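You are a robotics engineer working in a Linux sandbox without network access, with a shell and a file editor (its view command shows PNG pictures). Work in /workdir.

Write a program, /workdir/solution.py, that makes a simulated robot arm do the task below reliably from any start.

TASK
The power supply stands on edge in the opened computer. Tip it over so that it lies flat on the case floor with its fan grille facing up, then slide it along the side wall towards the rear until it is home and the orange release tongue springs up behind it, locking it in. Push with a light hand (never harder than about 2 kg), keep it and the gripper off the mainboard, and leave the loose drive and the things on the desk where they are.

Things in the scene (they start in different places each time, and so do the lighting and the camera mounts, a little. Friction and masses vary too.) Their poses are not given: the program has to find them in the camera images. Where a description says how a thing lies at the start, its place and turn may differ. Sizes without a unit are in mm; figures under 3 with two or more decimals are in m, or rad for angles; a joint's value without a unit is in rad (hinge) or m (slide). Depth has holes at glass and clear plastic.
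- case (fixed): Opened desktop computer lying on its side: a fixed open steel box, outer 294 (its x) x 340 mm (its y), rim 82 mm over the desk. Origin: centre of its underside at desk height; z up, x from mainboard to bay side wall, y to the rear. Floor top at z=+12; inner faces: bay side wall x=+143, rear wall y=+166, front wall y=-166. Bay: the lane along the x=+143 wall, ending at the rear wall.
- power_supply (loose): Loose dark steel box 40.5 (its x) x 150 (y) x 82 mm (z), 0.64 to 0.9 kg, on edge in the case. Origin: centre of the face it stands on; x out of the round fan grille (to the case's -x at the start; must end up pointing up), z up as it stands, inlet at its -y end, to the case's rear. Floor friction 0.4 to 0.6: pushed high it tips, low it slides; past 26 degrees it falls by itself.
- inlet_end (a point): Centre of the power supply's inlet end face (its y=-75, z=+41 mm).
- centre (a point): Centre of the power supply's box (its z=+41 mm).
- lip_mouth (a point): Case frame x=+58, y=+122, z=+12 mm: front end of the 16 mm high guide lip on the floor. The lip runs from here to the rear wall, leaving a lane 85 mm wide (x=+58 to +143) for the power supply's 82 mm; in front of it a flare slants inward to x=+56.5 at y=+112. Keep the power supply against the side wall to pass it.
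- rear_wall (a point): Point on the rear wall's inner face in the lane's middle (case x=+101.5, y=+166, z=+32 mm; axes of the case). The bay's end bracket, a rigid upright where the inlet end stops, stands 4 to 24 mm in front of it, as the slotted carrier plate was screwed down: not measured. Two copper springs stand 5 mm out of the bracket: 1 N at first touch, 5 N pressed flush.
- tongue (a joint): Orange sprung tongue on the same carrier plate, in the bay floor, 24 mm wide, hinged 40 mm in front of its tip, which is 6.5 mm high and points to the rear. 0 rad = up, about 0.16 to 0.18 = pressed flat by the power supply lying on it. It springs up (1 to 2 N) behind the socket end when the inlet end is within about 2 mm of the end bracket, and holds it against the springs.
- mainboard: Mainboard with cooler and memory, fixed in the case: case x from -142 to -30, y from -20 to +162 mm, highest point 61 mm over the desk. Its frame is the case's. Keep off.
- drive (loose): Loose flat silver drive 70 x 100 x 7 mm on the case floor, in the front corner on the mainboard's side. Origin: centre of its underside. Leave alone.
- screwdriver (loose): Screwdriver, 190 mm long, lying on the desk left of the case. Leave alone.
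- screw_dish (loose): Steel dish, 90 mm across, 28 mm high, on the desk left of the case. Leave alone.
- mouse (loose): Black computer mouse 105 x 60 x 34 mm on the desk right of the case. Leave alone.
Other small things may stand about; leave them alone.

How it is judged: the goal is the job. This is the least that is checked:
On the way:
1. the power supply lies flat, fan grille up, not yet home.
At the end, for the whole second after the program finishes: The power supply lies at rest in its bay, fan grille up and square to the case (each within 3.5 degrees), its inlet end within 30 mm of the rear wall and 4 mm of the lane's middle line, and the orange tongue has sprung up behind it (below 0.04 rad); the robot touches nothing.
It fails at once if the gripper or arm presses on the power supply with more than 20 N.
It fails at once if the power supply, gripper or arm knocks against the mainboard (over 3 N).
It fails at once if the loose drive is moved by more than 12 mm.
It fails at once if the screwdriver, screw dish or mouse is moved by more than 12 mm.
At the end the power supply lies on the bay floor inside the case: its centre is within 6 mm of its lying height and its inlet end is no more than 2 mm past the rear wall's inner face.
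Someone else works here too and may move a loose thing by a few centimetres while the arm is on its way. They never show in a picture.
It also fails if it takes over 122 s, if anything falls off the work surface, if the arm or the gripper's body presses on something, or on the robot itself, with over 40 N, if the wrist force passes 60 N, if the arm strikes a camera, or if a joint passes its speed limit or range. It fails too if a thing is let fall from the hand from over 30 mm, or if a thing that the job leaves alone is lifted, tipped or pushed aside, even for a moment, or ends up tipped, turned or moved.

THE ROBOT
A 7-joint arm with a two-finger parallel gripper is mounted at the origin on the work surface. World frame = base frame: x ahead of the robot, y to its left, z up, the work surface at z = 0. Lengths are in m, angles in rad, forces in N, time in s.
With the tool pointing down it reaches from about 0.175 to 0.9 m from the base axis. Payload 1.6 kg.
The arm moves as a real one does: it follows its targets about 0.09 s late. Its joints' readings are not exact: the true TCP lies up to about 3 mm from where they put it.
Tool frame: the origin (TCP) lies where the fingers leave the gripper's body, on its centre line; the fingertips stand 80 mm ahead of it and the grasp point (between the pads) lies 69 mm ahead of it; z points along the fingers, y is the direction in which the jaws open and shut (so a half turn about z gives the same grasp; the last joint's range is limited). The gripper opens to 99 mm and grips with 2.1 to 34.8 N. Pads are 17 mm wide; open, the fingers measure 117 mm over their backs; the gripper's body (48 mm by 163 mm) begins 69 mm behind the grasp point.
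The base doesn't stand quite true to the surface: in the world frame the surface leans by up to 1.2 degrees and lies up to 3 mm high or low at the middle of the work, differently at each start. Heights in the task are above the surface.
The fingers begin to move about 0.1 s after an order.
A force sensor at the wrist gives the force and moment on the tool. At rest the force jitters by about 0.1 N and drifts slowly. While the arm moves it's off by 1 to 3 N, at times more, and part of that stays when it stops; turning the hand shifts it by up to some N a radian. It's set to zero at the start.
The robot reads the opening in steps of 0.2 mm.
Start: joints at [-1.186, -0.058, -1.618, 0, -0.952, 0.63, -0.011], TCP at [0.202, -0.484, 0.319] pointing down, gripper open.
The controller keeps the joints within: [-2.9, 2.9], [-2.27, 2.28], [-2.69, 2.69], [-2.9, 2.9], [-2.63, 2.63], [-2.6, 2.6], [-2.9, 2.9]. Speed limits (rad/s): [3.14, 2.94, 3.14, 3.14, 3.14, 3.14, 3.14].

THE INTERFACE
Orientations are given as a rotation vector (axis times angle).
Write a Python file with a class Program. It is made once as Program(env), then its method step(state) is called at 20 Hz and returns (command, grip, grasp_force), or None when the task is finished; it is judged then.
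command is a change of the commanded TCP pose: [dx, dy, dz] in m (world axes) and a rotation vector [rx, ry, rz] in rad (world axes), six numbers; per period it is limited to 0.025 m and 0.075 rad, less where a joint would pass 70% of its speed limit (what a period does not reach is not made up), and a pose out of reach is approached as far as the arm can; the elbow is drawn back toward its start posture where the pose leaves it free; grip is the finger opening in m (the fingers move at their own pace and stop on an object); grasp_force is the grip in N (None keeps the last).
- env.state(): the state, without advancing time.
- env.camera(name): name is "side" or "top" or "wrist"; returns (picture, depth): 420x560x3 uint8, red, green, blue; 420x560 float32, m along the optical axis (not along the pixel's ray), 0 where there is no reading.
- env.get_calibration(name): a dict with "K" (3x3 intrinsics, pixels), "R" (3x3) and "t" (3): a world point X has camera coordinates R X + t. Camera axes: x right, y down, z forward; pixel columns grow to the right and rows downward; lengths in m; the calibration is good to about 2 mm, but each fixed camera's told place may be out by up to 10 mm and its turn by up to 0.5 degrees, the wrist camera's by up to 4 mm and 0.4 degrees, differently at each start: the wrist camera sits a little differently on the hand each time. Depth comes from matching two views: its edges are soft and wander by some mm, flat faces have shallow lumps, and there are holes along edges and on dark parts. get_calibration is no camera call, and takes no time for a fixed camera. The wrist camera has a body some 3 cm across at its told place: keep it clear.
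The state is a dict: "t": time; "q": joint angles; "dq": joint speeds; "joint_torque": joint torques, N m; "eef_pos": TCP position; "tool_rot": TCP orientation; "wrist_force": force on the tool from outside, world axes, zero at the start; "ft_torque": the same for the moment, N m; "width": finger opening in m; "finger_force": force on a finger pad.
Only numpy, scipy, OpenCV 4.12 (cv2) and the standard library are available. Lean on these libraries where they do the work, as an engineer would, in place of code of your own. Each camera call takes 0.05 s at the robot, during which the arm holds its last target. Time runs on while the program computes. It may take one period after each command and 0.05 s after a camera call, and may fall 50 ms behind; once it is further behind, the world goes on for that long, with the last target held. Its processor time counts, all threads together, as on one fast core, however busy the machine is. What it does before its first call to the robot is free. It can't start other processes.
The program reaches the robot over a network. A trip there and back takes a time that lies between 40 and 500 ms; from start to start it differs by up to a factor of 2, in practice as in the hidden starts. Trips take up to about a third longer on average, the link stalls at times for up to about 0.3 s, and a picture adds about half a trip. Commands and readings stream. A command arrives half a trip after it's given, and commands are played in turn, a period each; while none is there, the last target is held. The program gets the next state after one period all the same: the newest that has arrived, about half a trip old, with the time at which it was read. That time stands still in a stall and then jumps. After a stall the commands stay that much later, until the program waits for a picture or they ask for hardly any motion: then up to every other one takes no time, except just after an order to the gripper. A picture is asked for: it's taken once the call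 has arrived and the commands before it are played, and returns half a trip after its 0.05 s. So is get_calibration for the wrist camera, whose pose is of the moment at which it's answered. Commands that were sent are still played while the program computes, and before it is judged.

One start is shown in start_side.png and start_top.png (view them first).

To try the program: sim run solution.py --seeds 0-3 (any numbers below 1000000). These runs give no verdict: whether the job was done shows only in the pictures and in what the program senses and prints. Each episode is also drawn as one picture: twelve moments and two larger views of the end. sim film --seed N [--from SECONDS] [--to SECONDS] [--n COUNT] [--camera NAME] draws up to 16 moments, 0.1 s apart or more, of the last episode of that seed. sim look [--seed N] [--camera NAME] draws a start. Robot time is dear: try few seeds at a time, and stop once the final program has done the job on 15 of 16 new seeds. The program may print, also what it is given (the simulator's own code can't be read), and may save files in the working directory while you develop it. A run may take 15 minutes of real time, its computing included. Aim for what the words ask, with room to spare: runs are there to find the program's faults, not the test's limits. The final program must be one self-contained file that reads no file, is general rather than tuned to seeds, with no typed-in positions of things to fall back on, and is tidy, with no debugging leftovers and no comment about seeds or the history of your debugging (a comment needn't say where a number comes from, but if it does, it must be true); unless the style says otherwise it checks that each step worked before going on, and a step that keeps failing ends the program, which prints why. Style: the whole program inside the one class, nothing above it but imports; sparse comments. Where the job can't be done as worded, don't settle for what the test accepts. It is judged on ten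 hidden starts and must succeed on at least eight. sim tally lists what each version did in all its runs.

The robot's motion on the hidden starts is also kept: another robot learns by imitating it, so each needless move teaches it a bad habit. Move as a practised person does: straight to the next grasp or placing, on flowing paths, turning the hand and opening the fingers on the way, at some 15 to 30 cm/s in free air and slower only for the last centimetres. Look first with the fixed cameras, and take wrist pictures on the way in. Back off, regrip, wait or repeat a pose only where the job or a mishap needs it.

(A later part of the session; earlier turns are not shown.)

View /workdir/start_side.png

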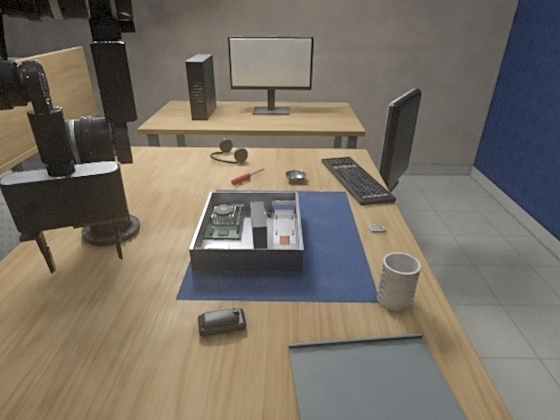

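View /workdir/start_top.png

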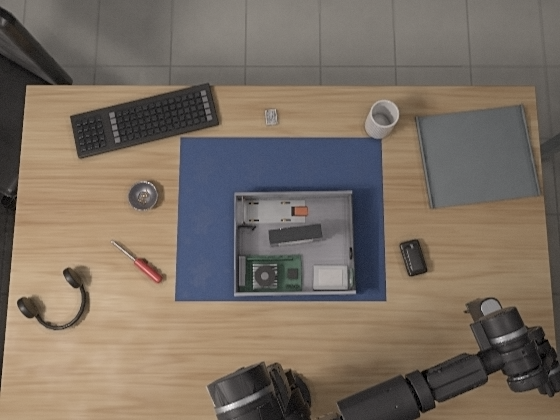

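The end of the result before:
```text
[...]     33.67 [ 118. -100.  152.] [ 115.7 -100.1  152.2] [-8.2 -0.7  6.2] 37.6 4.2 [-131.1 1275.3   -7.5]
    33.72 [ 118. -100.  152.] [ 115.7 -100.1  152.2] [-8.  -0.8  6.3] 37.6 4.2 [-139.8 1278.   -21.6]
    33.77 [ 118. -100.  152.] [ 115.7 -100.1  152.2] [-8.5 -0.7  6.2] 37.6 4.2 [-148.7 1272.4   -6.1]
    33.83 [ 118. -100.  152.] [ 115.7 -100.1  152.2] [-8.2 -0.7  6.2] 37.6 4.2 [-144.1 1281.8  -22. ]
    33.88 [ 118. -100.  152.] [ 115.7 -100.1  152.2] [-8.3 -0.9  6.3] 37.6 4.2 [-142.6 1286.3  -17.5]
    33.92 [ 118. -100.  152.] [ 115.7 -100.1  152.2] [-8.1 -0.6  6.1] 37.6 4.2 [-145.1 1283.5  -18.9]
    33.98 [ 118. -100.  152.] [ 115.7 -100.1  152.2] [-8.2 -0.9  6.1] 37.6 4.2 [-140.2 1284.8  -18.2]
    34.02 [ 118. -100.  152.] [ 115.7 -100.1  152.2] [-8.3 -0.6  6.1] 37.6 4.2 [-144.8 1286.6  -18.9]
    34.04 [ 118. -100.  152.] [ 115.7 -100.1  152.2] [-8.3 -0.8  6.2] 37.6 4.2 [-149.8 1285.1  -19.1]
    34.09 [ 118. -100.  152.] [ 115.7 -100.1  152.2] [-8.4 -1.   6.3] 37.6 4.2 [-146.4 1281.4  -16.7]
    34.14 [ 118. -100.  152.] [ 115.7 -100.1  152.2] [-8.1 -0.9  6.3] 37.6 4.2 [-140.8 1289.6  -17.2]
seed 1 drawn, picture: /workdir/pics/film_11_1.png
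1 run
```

```bash
cd /workdir; cat > solution.py <<'E'
import cv2
import numpy as np
from scipy.ndimage import convolve1d
from scipy.spatial.transform import Rotation


class Program:
    """Tips the power supply over, pushes it to the side wall and slides it home.

    A supply that faces the wrong way or has no room to fall is first stood right.
    Pushes use the back of one half-open finger: it gives way at twice the grip
    force, which caps the push however late the readings arrive.
    Lengths are in mm, angles in rad, places in the case's frame unless noted.
    """

    PERIOD = 0.05
    FLOOR, SIDE_WALL, END_WALL, LANE, FLARE = 12.0, 143.0, 166.0, 101.5, 112.0
    THICK, LONG, TALL = 40.5, 150.0, 82.0
    FINGER_LENGTH, FINGER_THICK = 80.0, 8.0
    OPEN, STRADDLE, HALF_OPEN = 99.0, 62.0, 30.0
    CARRY_GRIP, WALL_GRIP, HOME_GRIP = 7.5, 4.5, 6.5
    PUSH_Z, OVER_LYING_Z, OVER_STANDING_Z = 34.0, 70.0, 112.0
    FREE_SPEED, TURN_SPEED, JAW_SPEED = 200.0, 1.3, 160.0

    class Failure(Exception):
        pass

    def __init__(self, env):
        self.env = env
        self.grip = self.WALL_GRIP
        self.jaw_offset = 0.0
        self.across = np.pi / 2  # hand yaw at which the jaws move across the lane
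        self.job = self.run()

    def step(self, state):
        self.state = state
        try:
            return next(self.job, None)
        except self.Failure as why:
            print("Giving up:", why)
            return None

    # The job

    def run(self):
        self.read_start_pose()
        centre, yaw = self.survey()
        centre, yaw = yield from self.lay_flat(centre, yaw)
        for _ in range(3):
            if not self.in_lane(centre, yaw):
                centre = yield from self.push_to_wall(centre, yaw)
            yield from self.push_home(centre)
            view = yield from self.wrist_view()
            centre, yaw = self.need(self.find_lying(view), "lost sight of the power supply")
            if self.in_lane(centre, yaw) and self.is_locked(view, centre):
                print("The power supply is home and the tongue is up.")
                return
        raise self.Failure("the power supply does not lock in its bay")

    def lay_flat(self, centre, yaw):
        for _ in range(3):
            view = yield from self.approach(centre, yaw)
            lying = self.find_lying(view)
            if lying is None:
                centre, yaw = self.need(self.find_standing(view),
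                                        "the power supply neither stands nor lies flat")
                if self.shows_label(view, centre, yaw, standing=True):
                    yaw += -np.pi if self.across < np.pi else np.pi
                if not self.can_tip(centre, yaw):
                    centre, yaw, placed = yield from self.stand_right(centre, yaw)
                    if not placed:
                        continue
                yield from self.tip(centre, yaw)
                view = yield from self.wrist_view()
                lying = self.find_lying(view)
            if lying is not None:
                if self.shows_label(view, *lying, standing=False):
                    raise self.Failure("the power supply lies with its grille down")
                return lying
        raise self.Failure("could not stand the power supply right and tip it over")

    def approach(self, centre, yaw):
        """Looks from above the tipping spot, where the face to be pushed shows too."""
        x, y = centre - 55 * self.axes(yaw)[0]
        yield from self.move((self.at((x, max(y, -25)), 170, self.across + yaw, self.OPEN), 280),
                             blend=0.6)
        view = yield from self.wrist_view(calibrate=True)
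        self.tongue_tip = self.need(self.find_tongue(view), "cannot see the tongue")[0]
        return view

    def can_tip(self, centre, yaw):
        """Would it land on the tongue, clear of walls and lip, with room for the fingers?"""
        near, far, end = self.THICK / 2, self.THICK / 2 + self.TALL, self.LONG / 2
        x, y = (centre + [[near, end], [near, -end], [far, end], [far, -end]] @ self.axes(yaw)).T
        return (abs(yaw) < 0.22 and centre[0] > 3 and x.max() < self.SIDE_WALL - 4
                and y.max() < self.FLARE - 5 and y.min() > -self.END_WALL + 55)

    def stand_right(self, centre, yaw):
        """Lifts the supply a little and stands it square, its grille to the mainboard."""
        skew = self.fold(yaw)
        hand = self.across + skew
        low = self.FLOOR + self.TALL - 26
        yield from self.move((self.at(centre, self.OVER_STANDING_Z, hand, self.STRADDLE), 200),
                             (self.at(centre, low, hand, self.STRADDLE), 110))
        unloaded = self.state["wrist_force"][2]
        self.grip = self.CARRY_GRIP
        shut = self.THICK - 6
        yield from self.move((self.at(centre, low, hand, shut), 100), blend=0.5)
        held = yield from self.wait(1.2, until=self.holding)
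        if held:
            goal = np.array([self.SIDE_WALL - self.TALL - self.THICK / 2 - 9, -10])
            high = low + 22
            square = hand - yaw
            legs = [(self.at(centre, high, hand, shut), 60)]
            if abs(yaw) > np.pi / 2:  # only the goal has room for a half turn
                legs.append((self.at(goal, high, self.across - np.sign(yaw) * 0.4, shut), 120))
            yield from self.move(*legs, (self.at(goal, high, square, shut), 120),
                                 (self.at(goal, low + 4, square, shut), 60),
                                 (self.at(goal, low - 1.5, square, shut), 20))
            held = self.holding() and unloaded - self.state["wrist_force"][2] > 3
            centre, skew, hand, self.across = goal, 0.0, square, square
            yield from self.wait(0.1)
        yield from self.move((self.at(centre, low, hand, self.THICK + 12), 100))
        yield from self.wait(0.1)
        self.lead_in = [(self.at(centre, self.OVER_STANDING_Z, hand, self.THICK + 12), 150)]
        if held:
            self.lead_in.append((self.at(centre - [15, 0], self.OVER_STANDING_Z + 3, hand,
                                         self.THICK + 12), 150))
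        return centre, skew, held

    def tip(self, centre, yaw):
        """Pushes high on the grille face, along the arc about the far bottom edge."""
        out = self.axes(yaw)[0]
        pivot = centre + (self.THICK / 2 - self.reach(self.HALF_OPEN)) * out
        height = self.TALL - 17

        def pose(ahead, z):
            return self.at(pivot + ahead * out, z, self.across + yaw, self.HALF_OPEN)

        arc = [self.axes(a) @ [-self.THICK, height] for a in np.linspace(0, 0.62, 8)]
        self.grip = self.WALL_GRIP
        yield from self.move((pose(-self.THICK - 13, self.OVER_STANDING_Z), self.FREE_SPEED),
                             (pose(-self.THICK - 9, self.FLOOR + height), 120),
                             *[(pose(ahead, self.FLOOR + z), 50) for ahead, z in arc])
        yield from self.wait(0.2)

    def push_to_wall(self, centre, yaw):
        """Pushes the long side, nearer the end that lags, until the wall squares it."""
        along = np.clip(170 * yaw, -30, 30)
        x, y = centre + [-self.TALL / 2, along] @ self.axes(yaw)
        stop = self.SIDE_WALL - self.TALL

        def pose(face, z=self.PUSH_Z):
            return self.at((face - self.reach(self.HALF_OPEN), y), z, self.across, self.HALF_OPEN)

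        self.lead_in += [(pose(x - 8, self.OVER_LYING_Z), 150), (pose(x - 6), 110),
                         (pose(max(x, stop)), 45)]
        for self.grip in (self.WALL_GRIP, self.HOME_GRIP):
            stopped = yield from self.press((pose(stop + 10), 20))
            if stopped and abs(self.finger_back(0) - stop) < 5:
                self.lead_in = [(pose(stop - 10), 80)]
                return np.array([stop + self.TALL / 2, min(centre[1], y - along)])
        raise self.Failure("the power supply does not come up against the side wall")

    def push_home(self, centre):
        """Pushes the socket end off centre and aslant, so that it hugs the side wall."""
        start, stop = centre[1] - self.LONG / 2, self.tongue_tip + 2
        narrow = np.clip(start + self.END_WALL - 45, 4, self.HALF_OPEN)
        x = self.LANE - 9

        def pose(aside, face, z=self.PUSH_Z, width=self.HALF_OPEN):
            return self.at((x + aside, face - self.reach(width)), z, np.pi, width)

        if self.lead_in:
            risen = self.lead_in[-1][0].copy()
            risen += 0.25 * (pose(0, start - 12) - risen)
            risen[:3] = self.lead_in[-1][0][:3] + self.turn.apply([0, -25, 34])
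            self.lead_in.append((risen, self.FREE_SPEED))
        yield from self.move((pose(0, start - 13, self.OVER_LYING_Z, narrow), self.FREE_SPEED),
                             (pose(0, start - 8, width=narrow), 110))
        self.grip = self.HOME_GRIP
        yield from self.press((pose(2, max(start, stop - 5)), 45), (pose(2, stop + 10), 15))
        end = self.finger_back(1)
        yield from self.move((pose(2, end - 10), 70),
                             (pose(0, end - 12, self.OVER_LYING_Z), 150),
                             (pose(-25, end + 20, 125), self.FREE_SPEED))

    def in_lane(self, centre, yaw):
        return (abs(centre[0] - self.LANE) < 4 and abs(yaw) < 0.05
                and centre[1] + self.LONG / 2 > self.FLARE + 14)

    def is_locked(self, view, centre):
        tongue = self.find_tongue(view)
        return (tongue is not None and tongue[1] > 0.11
                and centre[1] - self.LONG / 2 > self.tongue_tip - 5)

    def need(self, found, why):
        if found is None:
            raise self.Failure(why)
        return found

    # Motion. A pose is (fingertip x, y, z, lean x, y, yaw, opening) in the world.

    def read_start_pose(self):
        mount = self.env.get_calibration("wrist")
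        tcp, tool = self.tool_frame(self.env.state())
        self.wrist_k = mount["K"]
        self.wrist_turn = tool.T @ mount["R"].T
        self.wrist_place = tool.T @ (-1000 * mount["R"].T @ mount["t"] - tcp)
        yaw = np.arctan2(tool[1, 0], tool[0, 0]) % (2 * np.pi)
        self.pose = np.r_[tcp + self.FINGER_LENGTH * tool[:, 2], 0, 0, yaw, self.OPEN]
        self.lead_in = []  # legs that the next move flows out of

    def at(self, xy, z, yaw, width):
        heading, lean_x, lean_y = self.turn.as_euler("zxy")
        return np.r_[self.origin + self.turn.apply([*xy, z]), lean_x, lean_y, heading + yaw, width]

    def move(self, *legs, blend=0.3, until=None):
        """Runs through (pose, speed) legs with rounded corners; True if `until` ended it."""
        poses, times = [self.pose], [0.0]
        for pose, speed in [*self.lead_in, *legs]:
            change = abs(pose - poses[-1])
            times.append(times[-1] + max(np.linalg.norm(change[:3]) / speed, 1e-3,
                                         change[5] / self.TURN_SPEED, change[6] / self.JAW_SPEED))
            poses.append(pose)
        self.lead_in = []
        half = round(blend / self.PERIOD / 2)
        clock = self.PERIOD * np.arange(1 - half, times[-1] / self.PERIOD + half + 1)
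        path = np.column_stack([np.interp(clock, times, axis) for axis in np.transpose(poses)])
        window = np.hanning(2 * half + 3)
        for pose in convolve1d(path, window / window.sum(), axis=0, mode="nearest"):
            if until and until():
                return True
            yield self.command(pose)
        return False

    def wait(self, seconds, until=None):
        for _ in range(round(seconds / self.PERIOD)):
            if until and until():
                return True
            yield self.command(self.pose)
        return False

    def press(self, *legs):
        """Pushes along the legs; True once the finger gives way."""
        return ((yield from self.move(*legs, until=self.giving_way))
                or (yield from self.wait(1.0, until=self.giving_way)))

    def command(self, pose):
        (old_tcp, old_turn), (tcp, turn) = self.tcp_of(self.pose), self.tcp_of(pose)
        self.pose = pose
        change = np.r_[(tcp - old_tcp) / 1000, (turn * old_turn.inv()).as_rotvec()]
        return change, pose[6] / 1000, self.grip

    def tcp_of(self, pose):
        turn = Rotation.from_euler("zxy", pose[[5, 3, 4]]) * Rotation.from_euler("x", np.pi)
        return pose[:3] - turn.apply([0, 0, self.FINGER_LENGTH]), turn

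    def reach(self, width):
        return width / 2 + self.FINGER_THICK

    def finger_back(self, axis):
        """Measured place of the pushing finger's back along a case axis."""
        tcp, tool = self.tool_frame(self.state)
        tip = self.turn.inv().apply(tcp + self.FINGER_LENGTH * tool[:, 2] - self.origin)
        return tip[axis] + self.reach(1000 * self.state["width"])

    def giving_way(self):
        return (self.state["finger_force"] > 0.9 * self.grip
                and 1000 * self.state["width"] < self.pose[6] - 1)

    def holding(self):
        return (self.state["finger_force"] > 0.7 * self.grip
                and abs(1000 * self.state["width"] - self.THICK) < 3)

    # Vision. A view is a picture with each pixel's point (NaN where depth is missing).

    def survey(self):
        """Finds the case and the standing supply roughly, with the top camera."""
        cal = self.env.get_calibration("top")
        for _ in range(3):
            picture, depth = self.env.camera("top")
            world = (self.unproject(depth, cal["K"]) - 1000 * cal["t"]) @ cal["R"]
            if self.find_case(world[depth > 0]):
                found = self.find_top((picture, self.to_case(world)), self.TALL, self.THICK, 14, 25)
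                if found is not None:
                    return found
        raise self.Failure("cannot find the case with the power supply standing in it")

    def wrist_view(self, calibrate=False):
        yield from self.wait(0.15)
        picture, depth = self.env.camera("wrist")
        tcp, tool = self.tool_frame(self.env.state())
        points = self.unproject(depth, self.wrist_k) @ self.wrist_turn.T + self.wrist_place
        if calibrate:
            self.centre_on_jaws(points)
        world = (points - [0, self.jaw_offset, 0]) @ tool.T + tcp
        if calibrate:
            self.refine_case(world[::2, ::2].reshape(-1, 3))
        return picture, self.to_case(world)

    def centre_on_jaws(self, points):
        """The open pads show how far the wrist camera sits off along the jaws."""
        y = points[abs(points[..., 2] - 60) < 12, 1]
        pads = [side[abs(side - self.OPEN / 2) < 10] for side in (y, -y)]
        if min(map(len, pads)) > 50:
            self.jaw_offset = (np.percentile(pads[0], 15) - np.percentile(pads[1], 15)) / 2

    def find_case(self, points):
        """Matches the rim's outline to a plan of what stands at rim height over the desk."""
        desk = points[abs(points[:, 2]) < 30][::20]
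        for _ in range(3):
            terms = np.c_[desk[:, :2], np.ones(len(desk))]
            plane = np.linalg.lstsq(terms, desk[:, 2], rcond=None)[0]
            desk = desk[abs(terms @ plane - desk[:, 2]) < 8]
        height = points[:, 2] - points[:, :2] @ plane[:2] - plane[2]
        x, y, _ = points[(height > 45) & (height < 100)].T
        cell, half = 5, 48
        counts, ys, xs = np.histogram2d(y, x, (np.arange(-600, 600, cell), np.arange(0, 1100, cell)))
        plan = cv2.GaussianBlur(np.float32(counts > 0), (0, 0), 1)
        rim = np.array([[1, 1], [-1, 1], [-1, -1], [1, -1]]) * [self.SIDE_WALL + 1, self.END_WALL + 2]
        matches = []
        for yaw in np.radians(np.arange(-40, 41, 2)):
            outline = np.zeros((2 * half + 1, 2 * half + 1), np.float32)
            cv2.polylines(outline, [np.int32(16 * (rim @ self.axes(yaw) / cell + half))], True, 1, shift=4)
            _, score, _, spot = cv2.minMaxLoc(cv2.matchTemplate(plan, outline, cv2.TM_CCORR))
            matches.append((score / outline.sum(), yaw, spot))
        score, yaw, (column, row) = max(matches)
        xy = np.array([xs[column + half], ys[row + half]]) + cell / 2
        self.origin = np.r_[xy, xy @ plane[:2] + plane[2]]
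        self.turn = Rotation.from_euler("zxy", [yaw, plane[1], -plane[0]])
        return score > 0.3

    def refine_case(self, world):
        """Point-to-plane fit of the floor and the walls' inner faces."""
        for band in (25, 10, 4, 3):
            points = self.to_case(world)
            x, y, z = points.T
            wall = (z > 30) & (z < 70)
            faces = [(2, self.FLOOR, (x > -20) & (x < 125) & (y > -145) & (y < 100)),
                     (0, self.SIDE_WALL, wall & (abs(y) < 120)),
                     (1, self.END_WALL, wall & (x > -40) & (x < 40)),
                     (1, -self.END_WALL, wall & (x > 0) & (x < 120))]
            rows, gaps = [], []
            for axis, level, region in faces:
                near = points[region & (abs(points[:, axis] - level) < band)]
                normal = np.broadcast_to(np.eye(3)[axis], near.shape)
                rows.append(np.c_[normal, np.cross(near, normal)])
                gaps.append(near[:, axis] - level)
            rows = np.vstack(rows)
            if rows[:, :3].sum(axis=0).min() < 30:
                raise self.Failure("cannot see the case's floor and walls from the wrist")
            shift = np.linalg.lstsq(rows, np.concatenate(gaps), rcond=None)[0]
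            self.origin = self.origin + self.turn.apply(shift[:3])
            self.turn = self.turn * Rotation.from_rotvec(shift[3:])

    def find_standing(self, view):
        return self.find_top(view, self.TALL, self.THICK, 4, 8)

    def find_lying(self, view):
        return self.find_top(view, self.THICK, self.TALL, 4, 10)

    def find_top(self, view, height, width, band, slack):
        """Centre and yaw of a level face of the supply's size at this height, or None."""
        points = view[1]
        x, y, z = np.moveaxis(points, -1, 0)
        level = ((abs(z - self.FLOOR - height) < band) & (abs(x) < self.SIDE_WALL - 4)
                 & (abs(y) < self.END_WALL - 3))
        level = cv2.morphologyEx(np.uint8(level), cv2.MORPH_OPEN, np.ones((3, 3)))
        count, labels, stats, _ = cv2.connectedComponentsWithStats(level)
        for blob in range(1, count):
            if stats[blob, cv2.CC_STAT_AREA] < 200:
                continue
            centre, size, angle = cv2.minAreaRect(np.float32(points[labels == blob, :2]))
            if abs(min(size) - width) < slack and abs(max(size) - self.LONG) < slack:
                yaw = self.fold(np.radians(angle + 90 * (size[0] > size[1])))
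                # The edge at the side wall may be cut off: go by the other one.
                return centre + (width - min(size)) / 2 * self.axes(yaw)[0], yaw
        return None

    def find_tongue(self, view):
        """The y of the tongue's tip and its slope towards it, or None."""
        picture, points = view
        x, y, z = np.moveaxis(points, -1, 0)
        red, _, blue = np.moveaxis(np.float32(picture), -1, 0)
        tongue = ((red > 1.2 * blue + 10) & (abs(x - self.LANE) < 9) & (abs(y + 20) < 45)
                  & (z < self.FLOOR + 9))
        if tongue.sum() < 100:
            return None
        return np.percentile(y[tongue], 99), np.polyfit(y[tongue], z[tongue], 1)[0]

    def shows_label(self, view, centre, yaw, standing):
        """Is the broad face in view the one with the white label, opposite the grille?"""
        picture, points = view
        out, along = np.moveaxis((points[..., :2] - centre) @ self.axes(yaw).T, -1, 0)
        up = points[..., 2] - self.FLOOR
        if standing:
            face = (abs(out + self.THICK / 2) < 6) & (abs(up - self.TALL / 2) < 20)
        else:
            face = (abs(up - self.THICK) < 6) & (abs(out) < 20)
        middle = picture[face & (abs(along) < 40)]
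        ends = picture[face & (abs(abs(along) - 65) < 6)]
        if min(len(middle), len(ends)) < 20:
            raise self.Failure("cannot see which way the grille faces")
        return np.median(middle) > 1.3 * np.median(ends)

    # Geometry

    def to_case(self, world):
        return (world - self.origin) @ self.turn.as_matrix()

    @staticmethod
    def tool_frame(state):
        return 1000 * np.asarray(state["eef_pos"]), Rotation.from_rotvec(state["tool_rot"]).as_matrix()

    @staticmethod
    def unproject(depth, k):
        row, column = np.indices(depth.shape)
        z = np.where(depth > 0, 1000 * depth, np.nan)
        return np.dstack([(column - k[0, 2]) / k[0, 0] * z, (row - k[1, 2]) / k[1, 1] * z, z])

    @staticmethod
    def axes(yaw):
        return np.array([[np.cos(yaw), np.sin(yaw)], [-np.sin(yaw), np.cos(yaw)]])

    @staticmethod
    def fold(yaw):
        return (yaw + np.pi / 2) % np.pi - np.pi / 2
E
cat > dbg_tail.py <<'E'

import pickle
np.set_printoptions(precision=1,suppress=True,linewidth=200,legacy='1.25')
Base=Program
class Program(Base):
    def __init__(s,env):
        super().__init__(env); s.L=[]; s.V=[]; s.ph='start'
        s.id=int(abs(env.get_calibration('top')['t'][0])*1e6)
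    def step(s,st):
        r=super().step(st)
        tcp,tool=s.tool_frame(st)
        s.L.append((s.ph,np.r_[st['t'],s.to_case(s.pose[:3]),s.to_case(tcp+80*tool[:,2]),s.turn.inv().apply(st['wrist_force']),st['width']*1000,st['finger_force'],s.turn.inv().apply(st['ft_torque'])*1000]))
        if r is None:
            o=''
            for ph in dict.fromkeys(p for p,_ in s.L):
                a=np.array([v for p,v in s.L if p==ph]);o+=' %s t=%.1f F=%.1f ff=%.1f |'%(ph,a[0,0],np.linalg.norm(a[:,7:10],axis=1).max(),a[:,11].max())
            print(o,'id',s.id)
            pickle.dump((s.L,[(a,b.astype('f4')) for a,b in s.V]),open('data/r_%d.pkl'%s.id,'wb'))
        return r
    def wrist_view(s,calibrate=False):
        v=yield from super().wrist_view(calibrate); s.V.append(v); return v
    def find_top(s,v,h,*a):
        r=super().find_top(v,h,*a)
        if r is not None: print('top',h,r[0],'%.1f deg'%np.degrees(r[1]),end='; ')
        return r
    def find_tongue(s,v):
        r=super().find_tongue(v); print('tongue',r and '%.1f %.3f'%r); return r
    def finger_back(s,a):
        r=super().finger_back(a); print('back',a,'%.1f'%r,end='; '); return r
    def shows_label(s,*a,**k):
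        m=np.median;got=[]
        np.median=lambda x,**kk:(got.append((len(x),m(x,**kk))),got[-1][1])[1]
        try: r=super().shows_label(*a,**k)
        finally: np.median=m
        print('label',r,got,end='; '); return r
def wrap(n):
    def f(s,*a):
        s.ph=n; return (yield from getattr(Base,n)(s,*a))
    setattr(Program,n,f)
for n in ('approach','stand_right','tip','push_to_wall','push_home'): wrap(n)
E
cat > go.sh <<'E'
cat solution.py dbg_tail.py > dbg.py; sim run dbg.py --seeds $1
E
sh go.sh 2-3
```

```text
seed 2: ran (8.56 s)
  peaks (forces smoothed over 0.04 s; joint_speed as a share of its limit): {'wrist_N': 2.53, 'joint_speed': 0.32}
  printed:
    top 82.0 [ 4.  -9.3] 1.1 deg; tongue 7.9 0.109
    top 82.0 [ 6.4 -9. ] 0.6 deg; label False [(720, 80.0), (192, 87.0)]; top 40.5 [68.4 -7. ] 1.0 deg; label True [(8186, 109.0), (1908, 61.0)]; Giving up: the power supply lies with its grille down
     approach t=0.0 F=1.7 ff=0.0 | tip t=3.6 F=2.9 ff=1.1 | id 17344
seed 3: ran (12.86 s)
  peaks (forces smoothed over 0.04 s; joint_speed as a share of its limit): {'wrist_N': 8.47, 'joint_speed': 0.24}
  printed:
    top 82.0 [21.9 27.2] 8.7 deg; tongue 0.9 0.120
    top 82.0 [21.5 21.1] 9.5 deg; label False [(757, 61.0), (240, 67.0)]; top 40.5 [92.6 -7.6] 2.2 deg; label True [(7960, 140.0), (1745, 77.0)]; Giving up: the power supply lies with its grille down
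     approach t=0.0 F=1.9 ff=0.0 | stand_right t=3.1 F=8.6 ff=7.5 | tip t=8.1 F=8.4 ff=7.5 | id 3395
seed 2 drawn, picture: /workdir/pics/film_13_2.png
seed 3 drawn, picture: /workdir/pics/film_13_3.png
2 run
```

View /workdir/pics/film_13_3.png

```bash
cd /workdir; cat > vv.py <<'E'
import sys,pickle,cv2,numpy as np
rows=[]
for f in sys.argv[1:]:
    L,V=pickle.load(open(f'data/r_{f}.pkl','rb'));a=[];b=[]
    for im,Q in V[:4]:
        z=cv2.applyColorMap(np.clip(np.nan_to_num(Q[...,2])*2.5,0,255).astype('u1'),cv2.COLORMAP_TURBO);z[np.isnan(Q[...,2])]=0
        a.append(im[...,::-1]);b.append(z)
    rows+=[np.hstack(a),np.hstack(b)]
w=max(r.shape[1] for r in rows)
cv2.imwrite('pics/a.png',np.vstack([np.pad(r,((0,0),(0,w-r.shape[1]),(0,0))) for r in rows]))
E
python3 vv.py 17344 3395
```

View /workdir/pics/a.png

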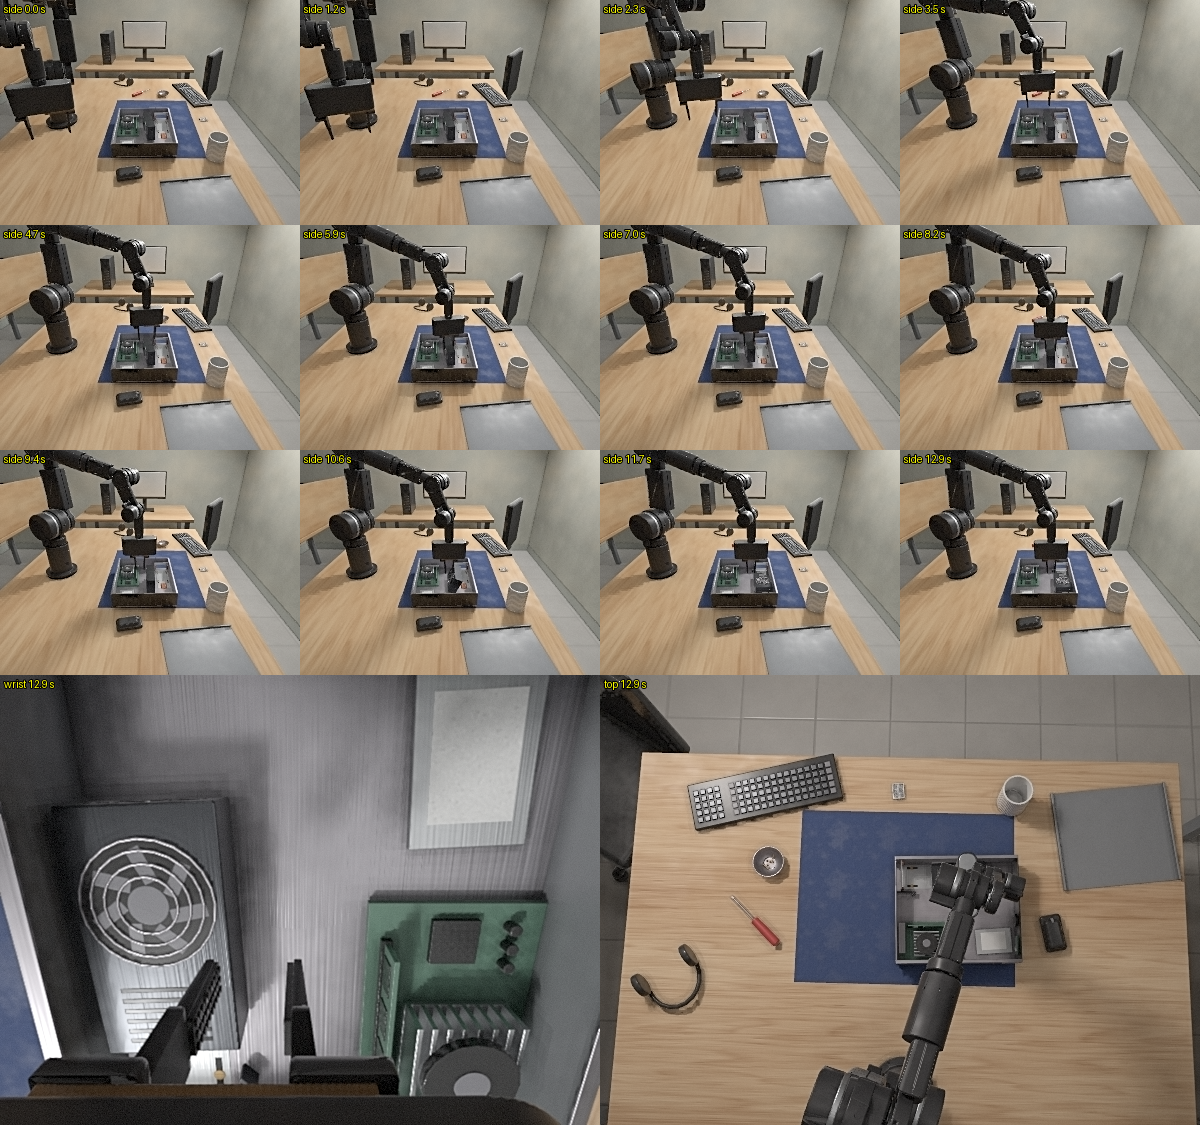

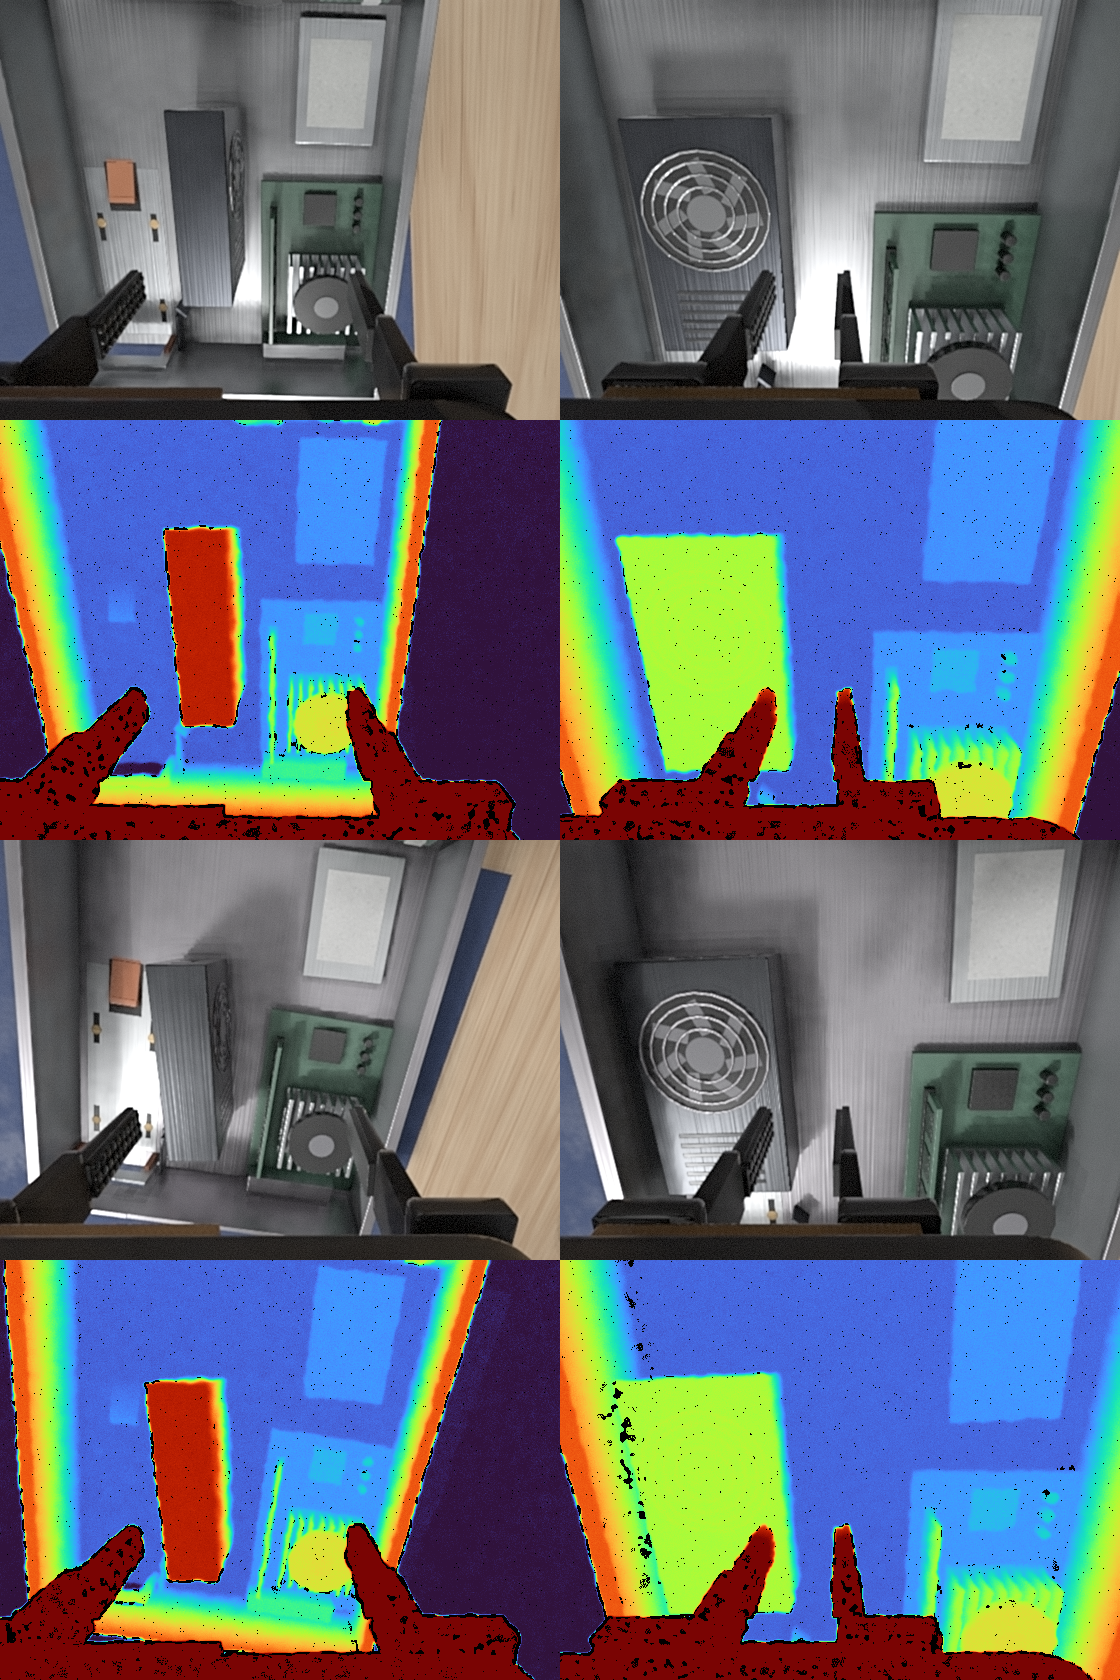

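```bash
cd /workdir; cat > ed.py <<'E'
def edit(*pairs,f='solution.py'):
    s=open(f).read()
    for p in pairs:
        if len(p)==2:
            assert s.count(p[0])==1,p[0]; s=s.replace(*p)
        else:
            a=s.index(p[0]);b=s.index(p[1],a);s=s[:a]+p[2]+s[b:]
    open(f,'w').write(s)
E
python3 - <<'E'
from ed import edit
edit(
('self.shows_label(view, centre, yaw, standing=True)','self.shows_label(view, centre, yaw)'),
('''if self.shows_label(view, *lying, standing=False):
                    raise self.Failure("the power supply lies with its grille down")''','''if not self.shows_grille(view, *lying):
                    raise self.Failure("the power supply lies flat, but no grille shows on top")'''),
('''        view = yield from self.wrist_view(calibrate=True)''','    def can_tip','''        return (yield from self.wrist_view(calibrate=True))

'''),
('    def push_home','    def in_lane','''    def push_home(self, centre):
        """Pushes the socket end off centre and aslant, so that it hugs the side wall."""
        start = centre[1] - self.LONG / 2
        earliest, latest = self.END_WALL - self.LONG - np.array(self.BRACKET_GAP)
        wide = 44
        narrow = np.clip(start + self.END_WALL - 45, 4, wide)
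        x = self.LANE - 9

        def pose(aside, face, z=self.PUSH_Z, width=wide):
            return self.at((x + aside, face - self.reach(width)), z, np.pi, width)

        above = pose(0, start - 12, self.OVER_LYING_Z, narrow)
        if self.lead_in:  # rise beside the supply before cutting across its corner
            beside = self.lead_in[-1][0]
            risen = beside + 0.15 * (above - beside)
            risen[:3] = beside[:3] + self.turn.apply([0, -25, self.OVER_LYING_Z - self.PUSH_Z])
            self.lead_in.append((risen, self.FREE_SPEED))
        yield from self.move((above, self.FREE_SPEED), (pose(0, start - 8, width=narrow), 110))
        self.grip = self.HOME_GRIP
        yield from self.press((pose(2, max(start, earliest)), 40), (pose(2, latest + 11), 15))
        end = self.finger_back(1)
        yield from self.move((pose(2, end - 10), 70),
                             (pose(0, end - 12, self.OVER_LYING_Z), 150),
                             (pose(-25, end + 45, 125), self.FREE_SPEED))

'''),
('    def is_locked','    def need','''    def is_locked(self, view, centre):
        inlet_gap = self.END_WALL - centre[1] - self.LONG / 2
        return inlet_gap < 30 and self.tongue_slope(view) > 0.11

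'''),
('    THICK, LONG','    THICK, LONG','    BRACKET_GAP = (24.0, 4.0)\n'),
('            centre, size, angle =','    # Geometry','''            outline = max(cv2.findContours(np.uint8(labels == blob), cv2.RETR_EXTERNAL,
                                           cv2.CHAIN_APPROX_NONE)[0], key=len)[:, 0]
            outline = np.float32(points[outline[:, 1], outline[:, 0], :2])
            centre, size, angle = cv2.minAreaRect(outline)
            if abs(min(size) - width) > slack or abs(max(size) - self.LONG) > slack:
                continue
            # The far edge may merge with the side wall: go by the near one.
            out = self.axes(self.fold(np.radians(angle + 90 * (size[0] > size[1]))))[0]
            edge = outline[(outline - centre) @ out < band + 2 - min(size) / 2]
            dx, dy, *on_edge = cv2.fitLine(edge, cv2.DIST_L1, 0, 0.01, 0.001).ravel()
            yaw = self.fold(float(np.arctan2(-dx, dy)))
            out = self.axes(yaw)[0]
            return centre + (np.subtract(on_edge, centre) @ out + width / 2) * out, yaw
        return None

    def tongue_slope(self, view):
        """Rise of the orange tongue towards its tip: 0.16 when up, 0 when flat or unseen."""
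        picture, points = view
        x, y, z = np.moveaxis(points, -1, 0)
        red, _, blue = np.moveaxis(np.float32(picture), -1, 0)
        orange = cv2.erode(np.uint8(red > 1.15 * blue + 8), np.ones((9, 9))) > 0
        tongue = orange & (abs(x - self.LANE) < 12) & (abs(y + 20) < 45) & (z < self.FLOOR + 9)
        if tongue.sum() < 100:
            return 0.0
        return np.polyfit(y[tongue], z[tongue], 1)[0]

    def shows_label(self, view, centre, yaw):
        """Does the standing supply show the mainboard its white label, opposite the grille?"""
        out, along, up = self.about_supply(view, centre, yaw)
        face = (abs(out + self.THICK / 2) < 6) & (abs(up - self.TALL / 2) < 20)
        strips = [view[0][face & (abs(along - spot) < 7)] for spot in (-36, -65, 36, 65)]
        if min(map(len, strips)) < 10:
            raise self.Failure("cannot see which way the grille faces")
        shades = np.array([np.median(strip) for strip in strips])
        return np.all(shades[::2] > 1.25 * shades[1::2])

    def shows_grille(self, view, centre, yaw):
        """The grille's rings make sharp edges on the lying supply, towards its socket end."""
        out, along, up = self.about_supply(view, centre, yaw)
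        disc = (np.hypot(out, along + 22) < 28) & (abs(up - self.THICK) < 6)
        grey = np.float32(view[0].mean(axis=2))
        contrast = cv2.morphologyEx(grey, cv2.MORPH_GRADIENT, np.ones((5, 5))) / (grey + 10)
        return disc.any() and np.median(contrast[disc]) > 0.25

    def about_supply(self, view, centre, yaw):
        out, along = np.moveaxis((view[1][..., :2] - centre) @ self.axes(yaw).T, -1, 0)
        return out, along, view[1][..., 2] - self.FLOOR

'''))
edit(('    def find_tongue','    def finger_back','''    def tongue_slope(s,v):
        r=super().tongue_slope(v); print('tongue %.3f'%r); return r
    def shows_grille(s,*a): return s.spy(super().shows_grille,*a)
    def shows_label(s,*a): return s.spy(super().shows_label,*a)
'''),('def shows_label(s,*a,**k)','def spy(s,fn,*a,**k)'),('super().shows_label(*a,**k)','fn(*a)'),("print('label',r,got,end='; ')","print(fn.__name__,r,[(n,round(float(v),2)) for n,v in got])"),f='dbg_tail.py')
E
sh go.sh 0-2
```

```text
seed 0: ran (25.62 s)
  peaks (forces smoothed over 0.04 s; joint_speed as a share of its limit): {'wrist_N': 14.15, 'joint_speed': 0.43}
  printed:
    top 82.0 [25.2  8.4] -9.3 deg; top 82.0 [25.8 10.7] -9.7 deg; shows_label True [(147, 194.0), (166, 127.0), (113, 198.0), (83, 128.0)]
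    top 40.5 [94.1 -9.2] 1.4 deg; shows_grille True [(5935, 0.55)]
    back 0 61.6; back 1 8.0; top 40.5 [99.1 85.4] 0.4 deg; tongue 0.170
    The power supply is home and the tongue is up.
     approach t=0.0 F=2.0 ff=0.0 | stand_right t=3.7 F=9.7 ff=7.5 | tip t=10.8 F=9.2 ff=7.5 | push_to_wall t=13.5 F=9.5 ff=4.5 | push_home t=15.8 F=14.8 ff=6.6 | id 6677
seed 1: ran (22.4 s)
  peaks (forces smoothed over 0.04 s; joint_speed as a share of its limit): {'wrist_N': 14.16, 'joint_speed': 0.45}
  printed:
    top 82.0 [34.1 11.4] -23.3 deg; top 82.0 [34.4  9.9] -21.4 deg; shows_label False [(225, 112.0), (253, 111.0), (192, 117.0), (159, 118.0)]
    top 40.5 [93.5 -6.6] 2.1 deg; shows_grille True [(7125, 0.52)]
    back 0 60.8; back 1 -1.2; Giving up: lost sight of the power supply
     approach t=0.0 F=1.7 ff=0.0 | stand_right t=3.5 F=8.7 ff=7.5 | tip t=8.4 F=8.5 ff=7.5 | push_to_wall t=11.1 F=10.4 ff=4.6 | push_home t=13.4 F=13.9 ff=6.6 | id 21658
seed 2: ran (18.55 s)
  peaks (forces smoothed over 0.04 s; joint_speed as a share of its limit): {'wrist_N': 16.06, 'joint_speed': 0.48}
  printed:
    top 82.0 [ 8.4 -9.3] -0.1 deg; top 82.0 [ 7.8 -9. ] 0.4 deg; shows_label False [(125, 79.0), (146, 87.0), (114, 89.5), (70, 88.0)]
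    top 40.5 [69.4 -7. ] 0.9 deg; shows_grille True [(7145, 0.54)]
    back 0 62.9; back 1 3.2; Giving up: lost sight of the power supply
     approach t=0.0 F=1.7 ff=0.0 | tip t=3.6 F=2.3 ff=0.7 | push_to_wall t=6.6 F=10.3 ff=4.6 | push_home t=9.4 F=15.8 ff=6.7 | id 17344
seed 0 drawn, picture: /workdir/pics/film_16_0.png
seed 1 drawn, picture: /workdir/pics/film_16_1.png
seed 2 drawn, picture: /workdir/pics/film_16_2.png
3 run
```

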